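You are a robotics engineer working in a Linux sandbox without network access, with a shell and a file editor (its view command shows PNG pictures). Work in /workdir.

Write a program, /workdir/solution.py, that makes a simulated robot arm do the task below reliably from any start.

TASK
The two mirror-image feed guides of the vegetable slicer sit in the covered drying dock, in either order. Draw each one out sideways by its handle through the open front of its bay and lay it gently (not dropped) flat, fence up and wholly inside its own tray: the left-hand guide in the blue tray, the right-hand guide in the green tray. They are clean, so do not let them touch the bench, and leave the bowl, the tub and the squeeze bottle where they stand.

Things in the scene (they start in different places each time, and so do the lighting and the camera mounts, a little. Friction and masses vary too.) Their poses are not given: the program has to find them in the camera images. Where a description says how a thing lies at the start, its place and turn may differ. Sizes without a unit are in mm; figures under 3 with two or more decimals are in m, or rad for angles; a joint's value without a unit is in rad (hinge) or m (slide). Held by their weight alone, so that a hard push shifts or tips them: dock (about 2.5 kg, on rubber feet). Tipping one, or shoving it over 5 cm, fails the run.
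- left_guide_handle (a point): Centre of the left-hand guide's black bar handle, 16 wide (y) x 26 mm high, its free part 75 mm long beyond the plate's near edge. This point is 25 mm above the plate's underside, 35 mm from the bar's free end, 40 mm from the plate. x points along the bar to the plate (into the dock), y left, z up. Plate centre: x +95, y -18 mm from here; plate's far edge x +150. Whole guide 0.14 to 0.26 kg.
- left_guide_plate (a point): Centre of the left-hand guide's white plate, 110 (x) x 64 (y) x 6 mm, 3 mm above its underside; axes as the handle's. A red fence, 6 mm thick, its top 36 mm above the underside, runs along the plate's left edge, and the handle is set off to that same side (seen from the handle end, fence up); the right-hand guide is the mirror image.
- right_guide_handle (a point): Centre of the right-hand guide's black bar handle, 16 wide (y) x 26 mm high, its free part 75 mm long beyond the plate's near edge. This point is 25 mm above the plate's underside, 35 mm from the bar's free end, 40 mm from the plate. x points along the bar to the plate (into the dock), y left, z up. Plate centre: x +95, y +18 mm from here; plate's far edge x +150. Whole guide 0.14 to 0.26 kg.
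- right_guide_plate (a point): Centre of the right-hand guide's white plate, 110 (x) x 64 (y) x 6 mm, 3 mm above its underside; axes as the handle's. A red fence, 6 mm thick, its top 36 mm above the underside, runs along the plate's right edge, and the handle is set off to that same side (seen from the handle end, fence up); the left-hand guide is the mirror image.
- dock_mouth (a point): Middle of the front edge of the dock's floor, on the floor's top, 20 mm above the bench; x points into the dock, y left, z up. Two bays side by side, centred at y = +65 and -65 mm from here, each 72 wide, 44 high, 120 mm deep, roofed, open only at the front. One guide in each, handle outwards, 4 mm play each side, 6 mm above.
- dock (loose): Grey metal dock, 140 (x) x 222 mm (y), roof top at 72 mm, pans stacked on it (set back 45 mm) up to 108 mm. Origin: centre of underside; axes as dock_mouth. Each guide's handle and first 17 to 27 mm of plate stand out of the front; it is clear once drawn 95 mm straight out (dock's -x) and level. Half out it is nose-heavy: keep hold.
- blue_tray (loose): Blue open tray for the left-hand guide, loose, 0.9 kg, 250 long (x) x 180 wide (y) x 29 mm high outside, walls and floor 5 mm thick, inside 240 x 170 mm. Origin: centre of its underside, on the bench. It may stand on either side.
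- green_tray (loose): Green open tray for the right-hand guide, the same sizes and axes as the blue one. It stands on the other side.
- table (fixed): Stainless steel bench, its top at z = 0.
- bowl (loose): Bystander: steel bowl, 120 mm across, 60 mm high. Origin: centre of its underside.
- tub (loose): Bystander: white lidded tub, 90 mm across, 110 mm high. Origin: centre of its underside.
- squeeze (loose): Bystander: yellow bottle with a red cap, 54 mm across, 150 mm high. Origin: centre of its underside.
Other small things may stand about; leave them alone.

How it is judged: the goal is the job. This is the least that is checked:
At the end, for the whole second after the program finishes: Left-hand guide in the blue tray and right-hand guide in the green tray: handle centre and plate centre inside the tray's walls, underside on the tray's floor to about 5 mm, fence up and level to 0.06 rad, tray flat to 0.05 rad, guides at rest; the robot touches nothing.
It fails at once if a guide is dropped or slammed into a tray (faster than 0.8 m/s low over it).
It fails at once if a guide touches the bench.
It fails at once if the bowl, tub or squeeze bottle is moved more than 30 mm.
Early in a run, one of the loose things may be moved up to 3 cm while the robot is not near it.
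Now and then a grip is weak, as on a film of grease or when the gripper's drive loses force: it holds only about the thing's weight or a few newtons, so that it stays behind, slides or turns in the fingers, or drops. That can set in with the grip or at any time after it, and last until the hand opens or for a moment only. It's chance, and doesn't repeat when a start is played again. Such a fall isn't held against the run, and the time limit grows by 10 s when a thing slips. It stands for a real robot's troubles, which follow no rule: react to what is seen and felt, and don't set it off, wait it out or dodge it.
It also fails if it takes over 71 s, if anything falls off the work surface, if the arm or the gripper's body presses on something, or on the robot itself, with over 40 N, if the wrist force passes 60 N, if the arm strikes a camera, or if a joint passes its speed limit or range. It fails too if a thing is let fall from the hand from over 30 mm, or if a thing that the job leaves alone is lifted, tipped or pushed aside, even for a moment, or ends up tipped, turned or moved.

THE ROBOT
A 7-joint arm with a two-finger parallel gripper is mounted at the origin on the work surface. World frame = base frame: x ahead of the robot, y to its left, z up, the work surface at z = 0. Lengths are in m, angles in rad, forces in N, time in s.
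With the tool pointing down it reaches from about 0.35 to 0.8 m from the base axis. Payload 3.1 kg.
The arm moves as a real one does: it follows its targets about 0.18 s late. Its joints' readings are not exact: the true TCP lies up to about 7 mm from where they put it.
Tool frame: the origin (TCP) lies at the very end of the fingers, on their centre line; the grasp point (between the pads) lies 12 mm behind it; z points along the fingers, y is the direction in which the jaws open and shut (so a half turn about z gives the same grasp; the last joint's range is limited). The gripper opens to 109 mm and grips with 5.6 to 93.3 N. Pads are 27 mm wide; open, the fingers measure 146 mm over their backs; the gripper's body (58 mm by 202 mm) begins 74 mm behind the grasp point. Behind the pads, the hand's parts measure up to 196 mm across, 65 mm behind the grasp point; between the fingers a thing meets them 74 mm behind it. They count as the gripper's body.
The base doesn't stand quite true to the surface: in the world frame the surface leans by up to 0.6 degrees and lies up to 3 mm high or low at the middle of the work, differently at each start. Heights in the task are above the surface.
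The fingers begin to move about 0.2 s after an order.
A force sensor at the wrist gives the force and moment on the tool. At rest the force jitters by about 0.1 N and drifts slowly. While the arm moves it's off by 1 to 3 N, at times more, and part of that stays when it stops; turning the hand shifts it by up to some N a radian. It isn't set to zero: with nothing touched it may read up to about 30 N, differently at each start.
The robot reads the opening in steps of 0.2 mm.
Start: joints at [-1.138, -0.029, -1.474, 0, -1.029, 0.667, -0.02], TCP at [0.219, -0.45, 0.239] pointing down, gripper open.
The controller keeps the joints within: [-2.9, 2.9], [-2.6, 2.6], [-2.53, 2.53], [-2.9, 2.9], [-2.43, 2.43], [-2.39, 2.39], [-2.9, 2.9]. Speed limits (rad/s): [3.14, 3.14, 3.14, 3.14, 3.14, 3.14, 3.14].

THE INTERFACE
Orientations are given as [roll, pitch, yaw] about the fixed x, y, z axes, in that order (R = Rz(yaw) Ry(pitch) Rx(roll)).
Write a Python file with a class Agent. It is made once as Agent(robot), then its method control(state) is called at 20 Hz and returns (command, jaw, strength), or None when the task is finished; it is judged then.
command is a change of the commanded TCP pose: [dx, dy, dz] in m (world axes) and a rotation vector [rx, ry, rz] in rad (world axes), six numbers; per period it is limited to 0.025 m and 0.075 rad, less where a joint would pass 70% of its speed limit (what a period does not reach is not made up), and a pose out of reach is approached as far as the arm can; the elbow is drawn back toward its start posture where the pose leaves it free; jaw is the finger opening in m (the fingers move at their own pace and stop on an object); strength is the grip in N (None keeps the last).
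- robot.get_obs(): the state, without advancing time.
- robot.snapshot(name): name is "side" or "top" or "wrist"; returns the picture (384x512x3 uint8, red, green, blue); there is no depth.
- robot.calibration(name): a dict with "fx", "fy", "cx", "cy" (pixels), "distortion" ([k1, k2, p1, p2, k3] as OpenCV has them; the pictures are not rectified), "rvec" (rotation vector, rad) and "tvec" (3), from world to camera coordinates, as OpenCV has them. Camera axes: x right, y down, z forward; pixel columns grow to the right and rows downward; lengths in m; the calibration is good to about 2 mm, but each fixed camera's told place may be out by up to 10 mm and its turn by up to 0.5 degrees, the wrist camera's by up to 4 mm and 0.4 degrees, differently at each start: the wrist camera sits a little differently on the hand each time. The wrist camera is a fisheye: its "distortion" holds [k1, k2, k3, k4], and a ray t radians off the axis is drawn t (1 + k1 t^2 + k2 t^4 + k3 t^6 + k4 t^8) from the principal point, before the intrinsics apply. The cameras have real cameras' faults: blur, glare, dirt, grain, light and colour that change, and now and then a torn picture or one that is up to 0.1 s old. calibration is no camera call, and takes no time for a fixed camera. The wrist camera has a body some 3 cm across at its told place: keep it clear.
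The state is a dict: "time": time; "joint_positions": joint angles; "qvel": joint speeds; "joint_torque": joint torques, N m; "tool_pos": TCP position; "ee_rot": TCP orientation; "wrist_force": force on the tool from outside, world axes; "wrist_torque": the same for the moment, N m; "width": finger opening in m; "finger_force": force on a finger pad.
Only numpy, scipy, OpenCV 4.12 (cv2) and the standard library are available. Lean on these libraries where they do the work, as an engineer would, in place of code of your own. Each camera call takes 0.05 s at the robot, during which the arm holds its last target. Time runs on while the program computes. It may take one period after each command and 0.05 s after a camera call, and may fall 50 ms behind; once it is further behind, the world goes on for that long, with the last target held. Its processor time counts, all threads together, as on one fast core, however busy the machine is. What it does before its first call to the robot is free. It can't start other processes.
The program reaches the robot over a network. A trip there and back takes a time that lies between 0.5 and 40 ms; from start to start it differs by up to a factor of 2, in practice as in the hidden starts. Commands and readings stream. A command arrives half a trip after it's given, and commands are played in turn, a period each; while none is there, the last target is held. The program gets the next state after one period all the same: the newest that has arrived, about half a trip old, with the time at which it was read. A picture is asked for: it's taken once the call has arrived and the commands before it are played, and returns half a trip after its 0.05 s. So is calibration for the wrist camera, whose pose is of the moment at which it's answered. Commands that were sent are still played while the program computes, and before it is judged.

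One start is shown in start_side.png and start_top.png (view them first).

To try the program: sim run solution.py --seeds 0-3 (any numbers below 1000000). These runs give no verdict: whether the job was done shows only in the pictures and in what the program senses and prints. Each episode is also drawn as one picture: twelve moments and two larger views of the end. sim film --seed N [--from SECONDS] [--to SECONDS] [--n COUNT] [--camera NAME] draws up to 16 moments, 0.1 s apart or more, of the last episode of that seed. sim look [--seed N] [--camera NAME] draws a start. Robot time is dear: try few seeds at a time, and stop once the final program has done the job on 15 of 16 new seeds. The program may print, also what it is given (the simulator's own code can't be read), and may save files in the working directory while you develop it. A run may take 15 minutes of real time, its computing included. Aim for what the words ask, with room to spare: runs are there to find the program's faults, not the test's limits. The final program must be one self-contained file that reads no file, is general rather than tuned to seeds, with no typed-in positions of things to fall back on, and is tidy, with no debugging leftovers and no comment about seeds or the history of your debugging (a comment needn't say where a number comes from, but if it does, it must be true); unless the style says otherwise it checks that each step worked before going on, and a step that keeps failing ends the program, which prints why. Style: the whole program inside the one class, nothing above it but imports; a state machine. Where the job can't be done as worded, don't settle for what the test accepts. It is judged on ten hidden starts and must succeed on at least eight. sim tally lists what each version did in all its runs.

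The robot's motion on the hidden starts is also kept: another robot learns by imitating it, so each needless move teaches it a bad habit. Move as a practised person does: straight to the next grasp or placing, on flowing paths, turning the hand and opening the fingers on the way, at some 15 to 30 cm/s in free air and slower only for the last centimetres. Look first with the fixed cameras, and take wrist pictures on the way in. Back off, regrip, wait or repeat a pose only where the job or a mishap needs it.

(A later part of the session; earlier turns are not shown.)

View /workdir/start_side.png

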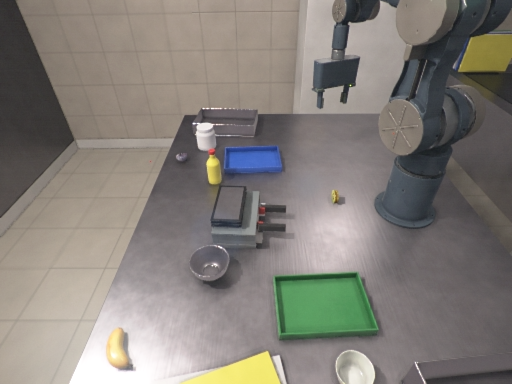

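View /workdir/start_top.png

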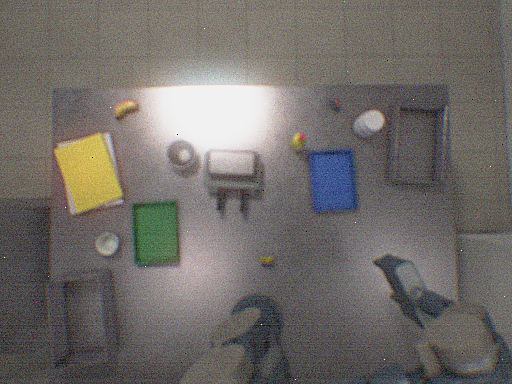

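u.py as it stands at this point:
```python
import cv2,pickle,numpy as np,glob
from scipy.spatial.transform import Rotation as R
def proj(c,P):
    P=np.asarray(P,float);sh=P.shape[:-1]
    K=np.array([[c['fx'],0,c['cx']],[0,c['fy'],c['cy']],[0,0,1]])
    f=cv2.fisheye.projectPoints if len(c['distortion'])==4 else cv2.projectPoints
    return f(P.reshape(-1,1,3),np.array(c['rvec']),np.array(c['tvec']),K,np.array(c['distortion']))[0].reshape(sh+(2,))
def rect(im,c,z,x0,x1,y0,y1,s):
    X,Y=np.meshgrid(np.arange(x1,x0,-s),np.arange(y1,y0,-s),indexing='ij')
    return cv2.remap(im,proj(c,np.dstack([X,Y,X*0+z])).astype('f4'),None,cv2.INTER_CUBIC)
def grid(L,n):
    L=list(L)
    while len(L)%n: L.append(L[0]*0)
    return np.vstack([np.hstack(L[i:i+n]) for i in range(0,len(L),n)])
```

```bash
cd /workdir; cat > vision.txt <<'E'
    # ------------------------------------------------------------------ geometry

    @staticmethod
    def frame(position=(0, 0, 0), turn=(0, 0, 0)):
        """4x4 pose from a position and a rotation vector."""
        pose = np.eye(4)
        pose[:3, :3] = Rotation.from_rotvec(np.array(turn, float)).as_matrix()
        pose[:3, 3] = position
        return pose

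    @staticmethod
    def offset(origin, pose):
        """Position and rotation vector of a pose as seen from another."""
        step = np.linalg.inv(origin) @ pose
        return np.r_[step[:3, 3], Rotation.from_matrix(step[:3, :3]).as_rotvec()]

    @staticmethod
    def apply(pose, points):
        return np.asarray(points, float) @ pose[:3, :3].T + pose[:3, 3]

    @staticmethod
    def heading(pose):
        return np.arctan2(pose[1, 0], pose[0, 0])

    def levelled(self, pose):
        return self.frame(pose[:3, 3], self.UP * self.heading(pose))

    def tool_pose(self, state=None):
        state = state or self.state
        return self.frame(state["tool_pos"], Rotation.from_euler("xyz", state["ee_rot"]).as_rotvec())

    # ------------------------------------------------------------------ shapes
    # A shape is a list of boxes and a table of points on their edges. A row of the table holds
    # the point, the edge's direction, the normals of its two faces and the box's tint.

    @staticmethod
    def edge(start, end, normals, tint, spacing):
        start, end = np.array(start, float), np.array(end, float)
        length = np.linalg.norm(end - start)
        count = max(1, round(length / spacing))
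        return [[start + (end - start) * (i + 0.5) / count, (end - start) / length, *normals, tint]
                for i in range(count)]

    def box_shape(self, parts, spacing):
        boxes, rows, axes = [], [], np.eye(3)
        for *extents, tint in parts:
            box = np.sort(np.array(extents, float), axis=1).T
            boxes.append(box)
            for k, i, j in itertools.product(range(3), (0, 1), (0, 1)):
                a, b = (k + 1) % 3, (k + 2) % 3
                ends = box.copy()
                ends[:, a], ends[:, b] = box[i, a], box[j, b]
                normals = axes[a] * (2 * i - 1), axes[b] * (2 * j - 1)
                rows += self.edge(*ends, normals, tint, spacing)
        return SimpleNamespace(boxes=boxes, edges=np.array(rows))

    def guide_shape(self, side):
        """Handle, plate and fence. The origin is under the handle point, level with the underside."""
        return self.box_shape([
            ((-0.035, 0.054), (-0.008, 0.008), (0.012, 0.038), self.DARK),
            ((0.040, 0.150), (-0.050 * side, 0.014 * side), (0, 0.006), self.LIGHT),
            ((0.040, 0.150), (0.008 * side, 0.014 * side), (0.006, 0.036), self.RED)], 0.004)

    def dock_shape(self):
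        """Roof, pans and the top pan's face. The origin is on the bench under the mouth."""
        return self.box_shape([
            ((0, 0.140), (-0.111, 0.111), (0.064, 0.072), self.EITHER),
            ((0.045, 0.140), (-0.091, 0.091), (0.072, 0.108), self.DARK),
            ((0.053, 0.132), (-0.083, 0.083), (0.108, 0.1085), self.LIGHT)], 0.008)

    def finger_shape(self, width):
        """The fingertips' outline as the wrist camera sees it, in the tool frame."""
        outline = [((-0.0115, 0, 0), (-0.0115, 0.009, 0), (-1, 0, 0)),
                   ((-0.0125, 0.009, 0), (-0.0125, 0.015, 0), (-1, 0, 0)),
                   ((-0.0125, 0.015, 0), (-0.0125, 0.0175, -0.045), (-1, 1, 0)),
                   ((0.002, 0.005, 0), (0.010, 0, 0), (-1, -1, 0))]
        boxes, rows = [], []
        for side in (1, -1):
            mirror, root = np.array([1, side, 1]), np.array([0, width / 2, 0])
            boxes.append(np.sort((root + [(-0.015, 0, -0.08), (0.015, 0.020, 0)]) * mirror, axis=0))
            for start, end, outward in outline:
                normals = 0.1 * mirror * outward - self.UP, 0.1 * mirror * outward + self.UP
                rows += self.edge((root + start) * mirror, (root + end) * mirror, normals, self.EITHER, 0.0015)
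        return SimpleNamespace(boxes=boxes, edges=np.array(rows))

    def seat(self, side, order):
        """A guide's nominal pose in the dock. Order +1 puts the left-hand guide in the left bay."""
        return self.frame((-0.062, side * (0.065 * order + 0.018), 0.020))

    def loaded_dock_shape(self, order):
        boxes, edges = list(self.empty_dock.boxes), [self.empty_dock.edges]
        for guide in self.guides:
            if guide.docked:
                shift = self.seat(guide.side, order)[:3, 3]
                rows = guide.shape.edges.copy()
                rows[:, 0] += shift
                edges.append(rows[rows[:, 0, 0] < 0])
                boxes += [box + shift for box in guide.shape.boxes]
        return SimpleNamespace(boxes=boxes, edges=np.concatenate(edges))

    # ------------------------------------------------------------------ vision

    def make_view(self, picture, lens, pose=None):
        """A picture in log colour, with its camera's lens and pose."""
        if pose is None:
            pose = np.linalg.inv(self.frame(lens["tvec"], lens["rvec"]))
        image = np.log(cv2.GaussianBlur(picture.astype(np.float32), (0, 0), 0.8) + 12)
        return SimpleNamespace(image=image, lens=lens, pose=pose, rows=len(picture), screens=[])

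    def fixed_views(self):
        return [self.make_view(self.robot.snapshot(name), self.robot.calibration(name))
                for name in ("side", "top")]

    def wrist_view(self):
        """A wrist picture, posed where the hand was when it was taken."""
        before = self.robot.get_obs()
        picture = self.robot.snapshot("wrist")
        after = self.state = self.robot.get_obs()
        share = 1 - self.SHUTTER_LEAD / max(after["time"] - before["time"], self.PERIOD)
        step = share * self.offset(self.tool_pose(before), self.tool_pose(after))
        tool = self.tool_pose(before) @ self.frame(step[:3], step[3:])
        view = self.make_view(picture, self.wrist_lens, tool @ self.mount)
        view.tool, view.rows = tool, self.WRIST_ROWS
        view.screens = [(self.finger_shape(after["width"]), tool)]
        return view

    def project(self, view, points):
        lens = view.lens
        matrix = np.array([[lens["fx"], 0, lens["cx"]], [0, lens["fy"], lens["cy"]], [0, 0, 1]])
        distortion = np.array(lens["distortion"], float)
        model = cv2.fisheye if len(distortion) == 4 else cv2
        local = self.apply(np.linalg.inv(view.pose), points)
        pixels = model.projectPoints(local.reshape(-1, 1, 3), np.zeros(3), np.zeros(3), matrix, distortion)[0]
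        return pixels.reshape(*local.shape[:-1], 2)

    def visible_outline(self, view, shape, pose, screens):
        """The rows of a shape's edge table that lie on a box's silhouette and are not hidden."""
        rows = shape.edges
        sight = self.apply(np.linalg.inv(pose), view.pose[:3, 3]) - rows[:, 0]
        rows = rows[np.sum(sight * rows[:, 2], axis=1) * np.sum(sight * rows[:, 3], axis=1) < 0]
        points = self.apply(pose, rows[:, 0])
        pixels = self.project(view, points)
        keep = np.all((pixels > 3) & (pixels < (view.image.shape[1] - 4, view.rows - 4)), axis=1)
        for screen, place in [(shape, pose), *view.screens, *screens]:
            inverse = np.linalg.inv(place)
            start = self.apply(inverse, points)
            ray = self.apply(inverse, view.pose[:3, 3]) - start + 1e-12
            for low, high in screen.boxes:
                hits = np.sort([(low + 2e-4 - start) / ray, (high - 2e-4 - start) / ray], axis=0)
                keep &= hits[1].min(axis=1) < np.maximum(hits[0].max(axis=1), 0)
        return rows[keep]

    def edge_profiles(self, view, rows, pose, span):
        """Contrast across each edge point, pixel by pixel, and the pixels it moves per pose change."""
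        points = rows[:, 0]
        nudges = [0 * points, rows[:, 1], rows[:, 2] + rows[:, 3]]
        nudges += [axis + 0 * points for axis in np.eye(3)] + [np.cross(axis, points) for axis in np.eye(3)]
        pixels = self.project(view, self.apply(pose, points + 1e-4 * np.array(nudges)))
        rates = (pixels[1:] - pixels[0]) / 1e-4
        normal = rates[0][:, ::-1] * (1, -1)
        normal /= np.linalg.norm(normal, axis=1, keepdims=True) + 1e-9
        normal *= np.sign(np.sum(normal * rates[1], axis=1, keepdims=True))
        jacobian = np.sum(rates[2:] * normal, axis=2).T
        reach = int(min(np.max(np.abs(jacobian) @ span), 120)) + 4
        lines = pixels[0][:, None] + np.arange(-reach, reach + 1)[:, None] * normal[:, None]
        colours = cv2.remap(view.image[:view.rows], lines.astype(np.float32), None, cv2.INTER_LINEAR,
                            borderMode=cv2.BORDER_REPLICATE)
        steps = -np.gradient(colours, axis=1)
        tinted = np.einsum("ijk,ik->ij", steps, rows[:, 4]).clip(0)
        plain = np.linalg.norm(steps, axis=2) / np.sqrt(3)
        return np.where(rows[:, 4].any(axis=1)[:, None], tinted, plain), jacobian, reach

    def fit(self, view, shape, guess, span, screens=()):
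        """Match a shape's outline to a picture, within +-span (x, y, z, turns; own axes) of a guess.

        Returns the pose and a score from 0 to 1 for how clearly the outline shows there.
        """
        span = np.array(span, float) + 1e-6
        pose, score = guess, 0.0
        for scale in (1, 0.25, 0, 0):
            rows = self.visible_outline(view, shape, pose, screens)
            if len(rows) < 15:
                return guess, 0.0
            contrast, jacobian, reach = self.edge_profiles(view, rows, pose, span * scale)
            drift = self.offset(guess, pose) / span
            if scale:
                step = self.search_step(contrast, jacobian * span, reach, drift, scale)
            else:
                step, score = self.polish_step(contrast, jacobian * span, reach, drift)
            pose = pose @ self.frame(*np.split(step * span, 2))
        return pose, score

    def search_step(self, contrast, jacobian, reach, drift, scale):
        """Coarse-to-fine sampling for the pose change that puts most edge points on contrast."""
        evidence = (contrast / (contrast + self.CLEAR_EDGE)).astype(np.float32) ** 2
        lever = np.median(np.linalg.norm(jacobian, axis=1))
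        starts = np.arange(len(evidence)) * evidence.shape[1]
        best = np.zeros((1, 6))
        for spread, count in zip(scale * 0.4 ** np.arange(3), (2048, 512, 512)):
            slack = 2 * int(0.15 * spread * lever) + 1
            blurred = cv2.blur(cv2.dilate(evidence, np.ones((1, slack))), (slack, 1))
            trials = np.resize(best, (count, 6)) + spread * self.scatter[:count]
            columns = (trials @ jacobian.T + (reach + 0.5)).astype(np.int32).clip(0, 2 * reach)
            merit = blurred.take(starts + columns).mean(axis=1) - 0.01 * np.sum((trials + drift) ** 2, axis=1)
            best = trials[np.argsort(-merit)[:8]]
        return best[0]

    def polish_step(self, contrast, jacobian, reach, drift):
        """Robust least squares onto the nearest contrast peaks; what is not seen stays as guessed."""
        index = np.arange(len(contrast))
        peak = contrast[:, 2:-2].argmax(axis=1) + 2
        left, top, right = (contrast[index, peak + k] for k in (-1, 0, 1))
        shift = peak - reach + np.clip(0.5 * (right - left) / np.maximum(2 * top - left - right, 1e-6), -1, 1)
        evidence = top / (top + self.CLEAR_EDGE)
        step = np.zeros(6)
        for _ in range(4):
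            support = evidence / (1 + ((jacobian @ step - shift) / 1.5) ** 2)
            weighted = jacobian.T * support ** 2
            step = np.linalg.solve(weighted @ jacobian + 8 * np.eye(6), weighted @ shift - 8 * drift)
        return step, support.mean()

    def plan_view(self, view, height):
        """The picture redrawn on the bench grid, as if all it shows lay at the given height."""
        knots = cv2.resize(self.grid, None, fx=0.25, fy=0.25, interpolation=cv2.INTER_AREA)
        pixels = self.project(view, knots + height * self.UP).astype(np.float32)
        pixels = cv2.resize(pixels, self.grid.shape[1::-1])
        return cv2.remap(view.image[:view.rows], pixels, None, cv2.INTER_LINEAR, borderMode=cv2.BORDER_REPLICATE)

    def dark_lines(self, view, height, size):
        grey = cv2.GaussianBlur(self.plan_view(view, height).mean(axis=2), (0, 0), 0.6)
        return cv2.morphologyEx(grey, cv2.MORPH_BLACKHAT, np.ones((size, size))).clip(0, 0.4)

    @staticmethod
    def purity(image, channel):
        """By how much one colour channel exceeds both others."""
        return (image[..., channel] - np.maximum(image[..., channel - 1], image[..., channel - 2])).clip(0, 0.4)

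    def scan(self, layers, headings):
        """Best place on the bench for a pattern. A layer is (map, pattern points, weight)."""
        half = int(max(np.hypot(*points.T).max() for _, points, _ in layers) / self.CELL) + 1
        results = []
        for heading in headings:
            turn, merit = self.frame(turn=self.UP * heading)[:2, :2], 0
            for chart, points, weight in layers:
                kernel = np.zeros((2 * half + 1, 2 * half + 1), np.float32)
                cells = np.rint(points @ turn.T / self.CELL).astype(int) + half
                np.add.at(kernel, tuple(cells.T), weight / len(points))
                merit = merit + cv2.filter2D(chart, -1, kernel, borderType=cv2.BORDER_CONSTANT)
            place = self.grid.reshape(-1, 3)[merit.argmax()]
            results.append((self.frame(place, self.UP * heading), merit.max()))
        return max(results, key=lambda result: result[1])

    @staticmethod
    def rectangle(half_x, half_y):
        corners = np.array([(1, 1), (1, -1), (-1, -1), (-1, 1)]) * (half_x, half_y)
        return np.linspace(corners, np.roll(corners, 1, axis=0), 20, endpoint=False).reshape(-1, 2)

    def scan_for_dock(self, views):
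        """Rough dock pose and guide order, from the pans' dark rim and the two dark handles."""
        rims = sum(self.dark_lines(view, 0.108, 5) for view in views)
        bars = sum(self.dark_lines(view, 0.048, 13) for view in views)
        results = []
        for order in (1, -1):
            handles = [self.seat(side, order)[:2, 3] + self.rectangle(0.035, 0.002) for side in (1, -1)]
            layers = [(rims, self.rectangle(0.044, 0.087) + (0.0925, 0), 1), (bars, np.vstack(handles), 0.6)]
            results.append((*self.scan(layers, np.linspace(-0.7, 0.7, 21)), order))
        return max(results, key=lambda result: result[1])

    def scan_for_tray(self, views, channel):
        colour = sum(self.purity(self.plan_view(view, 0.02), channel) for view in views)
        inside = np.vstack([self.rectangle(0.115, 0.080), self.rectangle(0.080, 0.045)])
        layers = [(colour, inside, 1), (colour, self.rectangle(0.140, 0.105), -1)]
        return self.scan(layers, np.linspace(-1.5, 1.5, 21))

    def scan_for_tall_things(self, views):
        """Bench cells that both cameras see as white at the tub's height or yellow at the bottle's."""
        tub, bottle = True, True
        for view in views:
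            grey = cv2.blur(self.plan_view(view, 0.105).min(axis=2), (3, 3))
            tub &= cv2.morphologyEx(grey, cv2.MORPH_TOPHAT, np.ones((27, 27))) > 0.25
            colour = cv2.blur(self.plan_view(view, 0.09), (3, 3))
            bottle &= colour[..., :2].min(axis=2) - colour[..., 2] > 0.25
        found = cv2.morphologyEx(tub.astype(np.uint8), cv2.MORPH_OPEN, np.ones((9, 9))) | bottle
        return self.grid[found > 0]
E
cat > head.txt <<'E'
import itertools
from types import SimpleNamespace

import cv2
import numpy as np
from scipy.interpolate import BPoly
from scipy.spatial import cKDTree
from scipy.spatial.transform import Rotation
from scipy.stats import qmc


class Agent:
    """Moves the two feed guides from the drying dock to their trays.

    The state machine runs  survey -> (reach -> grip -> draw -> carry -> lower -> release) x 2
    -> leave,  and goes through  recover  and  search  after a mishap. Each state is a generator
    that yields one command per period and returns the next state, or None at the end.
    """

    PERIOD = 0.05
    UP = np.array([0.0, 0.0, 1.0])

    # Tints: how a thing's log colour differs from that of its surroundings.
    DARK, LIGHT, EITHER = (-1 / 3,) * 3, (1 / 3,) * 3, (0, 0, 0)
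    RED, GREEN, BLUE = (1, -0.5, -0.5), (-0.5, 1, -0.5), (-0.7, -0.3, 1)
    CLEAR_EDGE = 0.04       # contrast per pixel that counts as half an edge
    GOOD_FIT = 0.33         # lowest outline score that is trusted
    CELL = 0.005            # pitch of the bench grid
    WRIST_ROWS = 250        # the gripper's body fills the wrist picture below this row
    SHUTTER_LEAD = 0.05     # a picture is this much older than the state that follows it

E
cat > t1.py <<'E'
from u import *
import time
np.set_printoptions(suppress=True,linewidth=200,precision=1)
exec(open('head.txt').read()+open('vision.txt').read())
A=Agent();A.scatter=2*qmc.Sobol(6,seed=0).random(2048)-1;A.empty_dock=A.dock_shape()
A.grid=np.stack(np.meshgrid(.2+.005*np.arange(140),.005*np.arange(-130,130),[0.],indexing='ij'),-1)[:,:,0]
A.guides=[SimpleNamespace(side=s,docked=True,shape=A.guide_shape(s)) for s in(1,-1)]
TS={c:A.box_shape([((-.125,.125),(-.09,.09),(0,.029),t)],.01) for c,t in((1,A.GREEN),(2,A.BLUE))}
def f(p): return np.r_[p[:3,3],A.heading(p)]*1e3
def draw(im,v,sh,p,scr=(),k=1):
    r=A.visible_outline(v,sh,p,scr)
    if len(r):
      for q in A.project(v,A.apply(p,r[:,0])): cv2.circle(im,tuple(((q+.5)*k).astype(int).tolist()),k-1,(255,255,0),-1)
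L=[];W=[]
for fn in sorted(glob.glob('d/[pw]*.pkl')):
    d=pickle.load(open(fn,'rb'))
    if 'ims' not in d: d['ims']={n:d[n][0] for n in('side','top')};d['cals']={n:d['c'+n] for n in('side','top')};d['pics']=[(i,d['cwrist'],d['st']) for i in d['wrist'][:2]]
    V=[A.make_view(d['ims'][n],d['cals'][n]) for n in('side','top')];t=time.process_time()
    dk,sc,o=A.scan_for_dock(V);print(fn,f(dk),round(sc,2),o)
    for v in V:
        p,s=A.fit(v,A.loaded_dock_shape(o),dk,(.02,.02,0,0,0,.08));print('   dock',f(p)-f(dk),round(s,2))
    im=d['ims']['top'].copy();T={}
    for c in(1,2):
        tr,s=A.scan_for_tray(V,c);r=[A.fit(v,TS[c],tr,(.035,.035,0,0,0,.15)) for v in V];T[c]=tr
        print('   tray',f(tr),round(s,2),*[(f(p)-f(tr),round(float(s),2)) for p,s in r]);draw(im,V[1],TS[c],r[1][0])
    tall=A.scan_for_tall_things(V);print('   t',time.process_time()-t)
    for q in A.project(V[1],tall+[0,0,.1]): cv2.circle(im,tuple(q.astype(int).tolist()),0,(255,0,255))
    L.append(im)
    for k,(im,c,st) in enumerate(d['pics']):
        v=A.make_view(im,c);v.rows=262;tool=A.tool_pose(st);fs=A.finger_shape(st['width']);fs2=SimpleNamespace(boxes=[],edges=fs.edges)
        p,s=A.fit(v,fs2,tool,(.006,.006,.005,0,0,0));print('   fing',A.offset(tool,p)[:3]*1e3,round(s,2),end=' ')
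        if k==0: corr=A.offset(tool,p)[:3]
        if 'log' in d:
            im=cv2.resize(im,None,fx=2,fy=2);draw(im,v,fs2,p,k=2)
            v.pose=tool@A.frame(-corr)@np.linalg.inv(tool)@v.pose;v.rows=250;v.screens=[(fs,tool)];t=time.process_time()
            p,s=A.fit(v,A.loaded_dock_shape(o),dk@A.frame((.02,-.02,0),(0,0,.05)),(.045,.045,.015,0,0,.15));t=time.process_time()-t
            print('dock',f(p)-f(dk),round(s,2),round(A.fit(v,A.loaded_dock_shape(-o),p,(.003,.003,.003,0,0,.01))[1],2),round(t,3),end=' ')
            p,s=A.fit(v,A.empty_dock,p,(.005,.005,.005,0,0,.02));draw(im,v,A.empty_dock,p,k=2);print(f(p)-f(dk),round(s,2),end=' ')
            for g in A.guides:
                q0=p@A.seat(g.side,o);q,s=A.fit(v,g.shape,q0,(.009,.006,0,0,0,.04),[(A.empty_dock,p)]);draw(im,v,g.shape,q,[(A.empty_dock,p)],2);print(A.offset(q0,q)[[0,1,5]]*1e3,round(s,2),end=' ')
            if k in(0,2): W.append(im[:540])
            if k==0:
                q,s=A.fit(v,TS[1],T[1],(.03,.03,.008,0,0,.15));print('tray1',f(q)-f(T[1]),round(s,2),end='')
        print()
cv2.imwrite('a.png',grid(L,4)[...,::-1]);cv2.imwrite('b.png',grid(W,2)[...,::-1])
E
OMP_NUM_THREADS=1 OPENBLAS_NUM_THREADS=1 python3 t1.py
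```

View /workdir/a.png

View /workdir/b.png

```text
d/p0.pkl [625.  75.   0. 140.] 0.56 -1
   dock [ -3.3   4.6  -0.  -11.1] 0.66
   dock [  3.2  -1.8   0.  -20.2] 0.43
   tray [ 410. -320.    0. -150.] 0.61 (array([  1.8,  13.9,  -0. , -21.5]), 0.64) (array([  0.4,  -2.6,  -0. , -44.8]), 0.6)
   tray [425. 305.   0. 150.] 0.6 (array([ -0.3,  -2.6,  -0. , -13.2]), 0.56) (array([ 5.1,  1.9, -0. , -2. ]), 0.67)
   t 0.604646884
   fing [ 1.  -1.7 -1.8] 0.67 
   fing [ 1.  -1.7 -1.8] 0.67 
d/p1.pkl [555.  20.   0. 210.] 0.71 -1
   dock [ -0.7   5.7   0.  -19.3] 0.61
   dock [ -5.   -0.7  -0.  -14.6] 0.47
   tray [ 375.  420.    0. -150.] 0.69 (array([  6.7,   5.3,  -0. , -56.4]), 0.69) (array([  3.4,  -3.5,  -0. , -42.5]), 0.63)
   tray [ 495. -245.    0. -150.] 0.68 (array([ 1.6, 12.8, -0. , 60.9]), 0.71) (array([-0.6,  2.6, -0. , 60.1]), 0.65)
   t 0.5858908459999999
   fing [-1.3 -0.4 -3. ] 0.8 
   fing [-1.3 -0.4 -3. ] 0.8 
d/p2.pkl [620.  10.   0.  70.] 0.6 -1
   dock [  0.    6.3  -0.  -46.3] 0.61
   dock [ -2.4  -1.6   0.  -51.7] 0.54
   tray [ 450. -235.    0.    0.] 0.63 (array([  0.7,  16.5,  -0. , -50.5]), 0.61) (array([ -4.2,  -3.2,  -0. , -57.1]), 0.58)
   tray [540. 325.   0. 150.] 0.69 (array([ 2. ,  0.8, -0. , 33.8]), 0.65) (array([-2.7, -3.6, -0. , 30.5]), 0.67)
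   t 0.58792051
   fing [ 1.5 -0.7 -0.8] 0.73 
   fing [ 1.5 -0.7 -0.8] 0.73 
d/p3.pkl [ 635.  -15.    0. -280.] 0.75 -1
   dock [ 0.4 -2.8 -0.  15.7] 0.55
   dock [-4.7  0.  -0.   2.2] 0.52
   tray [ 405. -230.    0.  150.] 0.61 (array([  6.4,  -3.7,  -0. , -53.5]), 0.58) (array([ -2. ,  -3.4,  -0. , -56.8]), 0.5)
   tray [560. 370.   0. 150.] 0.76 (array([ 2.4, -3.9, -0. , 44.8]), 0.53) (array([ 1.1, -0.8, -0. , 14.7]), 0.62)
   t 0.5892436510000003
   fing [-2.1 -0.5  1.3] 0.84 
   fing [-2.1 -0.5  1.3] 0.84 
d/p4.pkl [625.  40.   0.   0.] 0.65 -1
   dock [  1.  -10.2   0.   -7. ] 0.6
   dock [-3.7  0.3 -0.  -9.5] 0.5
   tray [495. 395.   0. 150.] 0.66 (array([  4. ,  -1.9,  -0. , -44. ]), 0.54) (array([ -1.5,  14.2,  -0. , -42.9]), 0.53)
   tray [ 375. -250.    0. -150.] 0.57 (array([ -0.1, -12.3,  -0. ,   7.5]), 0.71) (array([-4. , -1.6, -0. ,  1.8]), 0.64)
   t 0.536849428
   fing [ 0.2  2.3 -2. ] 0.8 
   fing [ 0.3  2.3 -2.1] 0.81 
d/p5.pkl [575. -10.   0. -70.] 0.71 1
   dock [-0.5  4.   0.  36.8] 0.59
   dock [-4.1  0.8  0.  17.9] 0.51
   tray [565. 320.   0.   0.] 0.47 (array([-0.8, -0.9, -0. , 32.3]), 0.6) (array([-2.7,  3.2, -0. ,  9.2]), 0.5)
   tray [ 445. -315.    0.    0.] 0.57 (array([  2.4,   9.4,  -0. , -13.4]), 0.62) (array([ -4. ,   7.9,  -0. , -48.1]), 0.62)
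   t 0.46020958099999953
   fing [-4. -1. -0.] 0.81 
   fing [-4. -1. -0.] 0.8 
d/p6.pkl [570.  80.   0.  70.] 0.82 1
   dock [ 0.7 -2.2 -0.   1.8] 0.65
   dock [-1.1 -2.1 -0.   3.7] 0.5
   tray [ 400. -425.    0.    0.] 0.6 (array([ 0.5,  7.2, -0. , 41.3]), 0.69) (array([ 4. , -0.7, -0. , 50.8]), 0.55)
   tray [ 370.  290.    0. -150.] 0.74 (array([  3.2,  -1.9,  -0. , -18.6]), 0.65) (array([  2.1,  -5.4,  -0. , -29.4]), 0.66)
   t 0.49394042199999966
   fing [-0.9 -1.6 -4.5] 0.8 
   fing [-0.9 -1.6 -4.5] 0.79 
d/p7.pkl [510. 120.   0.   0.] 0.69 -1
   dock [  1.1   1.3  -0.  -13.7] 0.59
   dock [ -5.1  -0.9  -0.  -12.6] 0.46
   tray [ 365. -310.    0. -150.] 0.62 (array([ 3.6, 10.1, -0. , 28.4]), 0.65) (array([-1. ,  1.5, -0. , 37.9]), 0.68)
   tray [520. 360.   0. 150.] 0.76 (array([ 0.4, -0.1, -0. , 53.4]), 0.64) (array([-4.4, -1.8, -0. , 63.2]), 0.7)
   t 0.6526395740000002
   fing [-1.2  0.5 -2.4] 0.77 
   fing [-1.2  0.5 -2.4] 0.77 
d/p8.pkl [600.  85.   0. 280.] 0.79 1
   dock [ 1.6 -8.5  0.  -4.8] 0.62
   dock [ 3.1  0.7  0.  -5.7] 0.53
   tray [ 560. -410.    0.  150.] 0.62 (array([  0.1, -14. ,  -0. ,   3.1]), 0.65) (array([ 6.3, -8.8, -0. ,  9.4]), 0.56)
   tray [ 415.  400.    0. -150.] 0.67 (array([-2.6, -6.2, -0. , 54.4]), 0.59) (array([ 1.6,  1.5, -0. , 43.4]), 0.61)
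   t 0.6023330820000004
   fing [-0.2  1.4 -2. ] 0.79 
   fing [-0.2  1.4 -2. ] 0.79 
d/w7720.pkl [ 560.  -75.    0. -280.] 0.58 -1
   dock [ 1.5  7.4 -0.  34.8] 0.59
   dock [-5.1 -1.4  0.  25.5] 0.51
   tray [ 420. -425.    0. -150.] 0.56 (array([ 6.7,  8.8, -0. , 33.7]), 0.61) (array([-0.8, -4.2, -0. , 40.9]), 0.49)
   tray [ 445.  375.    0. -150.] 0.68 (array([ 2.7, -0. , -0. , 12.1]), 0.65) (array([ 0.3, -3.5, -0. , -1.3]), 0.73)
   t 0.5909001060000003
   fing [ 0.7  1.8 -1.6] 0.76 dock [-6.3 -6.8 -0.6 27.9] 0.57 0.3 0.027 [-5.  -6.7 -1.2 29.3] 0.58 [-1.9 -0.4 -9.1] 0.67 [ -1.7   1.2 -10. ] 0.58 tray1 [-15.7  -6.9  -7.4  46.3] 0.71
   fing [ 0.7  2.1 -0.3] 0.82 dock [-5.2 -7.7 -0.3 36. ] 0.55 0.26 0.026 [-3.3 -8.1 -0.7 36.1] 0.56 [-3.2 -0.2 -1.1] 0.7 [-2.  -0.   8.6] 0.62 
   fing [ 0.6  2.1 -0.6] 0.83 dock [-3.1 -8.  -0.3 38.4] 0.47 0.25 0.025 [-3.  -7.8 -0.3 36.5] 0.49 [-3.8 -0.4  7. ] 0.61 [-2.5  1.5 -9.5] 0.55 
   fing [ 0.2  2.5 -2.6] 0.8 dock [-4.7 -6.9 -1.4 30.1] 0.55 0.15 0.018 [-4.7 -6.9 -1.4 30.1] 0.0 [-0.1 -0.2  1.9] 0.56 [ 0.   1.3 -0.3] 0.57 
d/w8222.pkl [540. 105.   0. -70.] 0.68 1
   dock [ 2.6 -2.9  0.  43.1] 0.6
   dock [-20.    1.2  -0.   21.1] 0.48
   tray [ 340. -365.    0.  150.] 0.44 (array([10.9, -7.8, -0. , 48.7]), 0.5) (array([-20.2, -12.6,  -0. ,  39.5]), 0.37)
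   tray [415. 400.   0.   0.] 0.61 (array([ 8.1, -2.3, -0. , 54.2]), 0.54) (array([-10.3,  -4. ,  -0. ,  59.8]), 0.61)
   t 1.07508625
   fing [ 1.8 -1.5 -1. ] 0.82 dock [-11.1  -6.2  -8.4  27.4] 0.53 0.32 0.065 [-11.8  -6.3  -6.7  21.3] 0.63 [ -4.2   0.4 -20.2] 0.6 [2.7 0.2 2.4] 0.61 tray1 [-14.3 -17.7   1.1  34.4] 0.66
   fing [ 1.6 -1.2 -2. ] 0.82 dock [-10.9  -7.2  -5.   26.6] 0.56 0.34 0.077 [-11.   -6.8  -4.6  21.2] 0.67 [ -4.    0.4 -18.2] 0.56 [ 2.7 -0.8  0.6] 0.62 
   fing [ 1.5 -1.2 -2. ] 0.83 dock [-10.5  -6.1  -4.4  23.2] 0.49 0.35 0.036 [-10.6  -6.   -4.1  21.9] 0.62 [ -4.    1.1 -14.6] 0.49 [ 2.8 -1.6 -2.7] 0.49 
   fing [ 1.  -1.1 -3.6] 0.8 dock [25.1 -9.6 -4.8 21.1] 0.37 0.15 0.024 [25.1 -9.6 -4.8 21.1] 0.0 [-0.1 -0.  -1.9] 0.33 [-0.2 -0.  -7.5] 0.42 
d/w8223.pkl [555.  90.   0. 140.] 0.59 1
   dock [-3.2 15.9 -0.  22.3] 0.62
   dock [ 3.8 -2.2  0.  11.3] 0.52
   tray [ 530. -430.    0. -150.] 0.59 (array([-0.5, 26.3, -0. , 64.8]), 0.63) (array([ 2.4, -5.4, -0. , 49.1]), 0.62)
   tray [405. 340.   0.   0.] 0.56 (array([  1.8,   2.9,  -0. , -57.3]), 0.51) (array([  7.1,  -7.3,  -0. , -65.1]), 0.57)
   t 0.5426943099999999
   fing [-1.5 -2.  -2.4] 0.84 dock [ -6.3 -11.8  -2.2  19.3] 0.5 0.3 0.037 [ -6.1 -12.2  -2.9  26.4] 0.63 [ 0.5  2.3 -2.6] 0.45 [-6.8  0.5 -6. ] 0.59 tray1 [ -7.2 -20.    1.1  58.1] 0.63
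   fing [-1.8 -1.8 -3.1] 0.81 dock [ -5.5 -13.1   0.1  22.4] 0.48 0.29 0.04 [ -5.2 -12.8  -1.2  27.6] 0.62 [ 1.1  1.9 -8.1] 0.46 [-7.2 -0.4 -2.4] 0.66 
   fing [-1.8 -1.8 -3.1] 0.78 dock [ -5.  -12.3  -1.   28.2] 0.44 0.3 0.026 [ -5.  -12.2  -1.2  29.8] 0.57 [4.6 2.5 0.8] 0.36 [-7.2  0.  -4.5] 0.56 
   fing [-2.2 -1.4 -5. ] 0.76 dock [ -7.6 -13.6  -0.4 -16.3] 0.43 0.15 0.024 [ -7.4 -13.6  -0.2 -13.9] 0.47 [ 0.3  0.2 12.4] 0.42 [-0.4 -0.9 27.2] 0.55 
d/w9641.pkl [500. 170.   0.  70.] 0.67 -1
   dock [ -3.  -19.1   0.  -45. ] 0.54
   dock [ -7.2  -5.   -0.  -54.8] 0.51
   tray [ 530. -310.    0.    0.] 0.45 (array([  7.1, -16.9,  -0. ,  58. ]), 0.49) (array([ 1.9, -1.2, -0. , 58. ]), 0.43)
   tray [340. 390.   0.   0.] 0.78 (array([  2.7,  -3.7,  -0. , -20.3]), 0.56) (array([ 3. ,  3.7, -0. , -5.6]), 0.63)
   t 0.45061039900000033
   fing [-2.6  0.2 -4.1] 0.86 dock [ -9.3 -19.   -1.1 -49.7] 0.55 0.32 0.026 [ -9.4 -18.4  -1.2 -56.8] 0.65 [ 2.9 -0.9 -6.7] 0.6 [ -2.1   0.7 -10. ] 0.65 tray1 [ -2.9 -19.6  -3.3  62.8] 0.58
   fing [-2.8  0.2 -4.6] 0.82 dock [ -7.9 -19.7   0.8 -50.7] 0.53 0.32 0.029 [ -8.  -19.1   0.5 -58.3] 0.62 [ 3.  -1.3  1.7] 0.64 [-2.1 -0.7  7. ] 0.66 
   fing [-2.8  0.3 -4.6] 0.8 dock [ -7.3 -19.5   0.9 -47.7] 0.46 0.3 0.026 [ -7.7 -18.8   1.  -56.8] 0.55 [ 2.1 -1.7 21.5] 0.54 [-1.9 -1.  10. ] 0.58 
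   fing [-3.3  0.5 -5.8] 0.75 dock [ -4.5 -18.9   1.6 -44.9] 0.47 0.14 0.017 [ -4.5 -18.9   1.6 -44.9] 0.0 [ 0.  -0.1  1. ] 0.56 [ -4.    1.5 -18.9] 0.55
```

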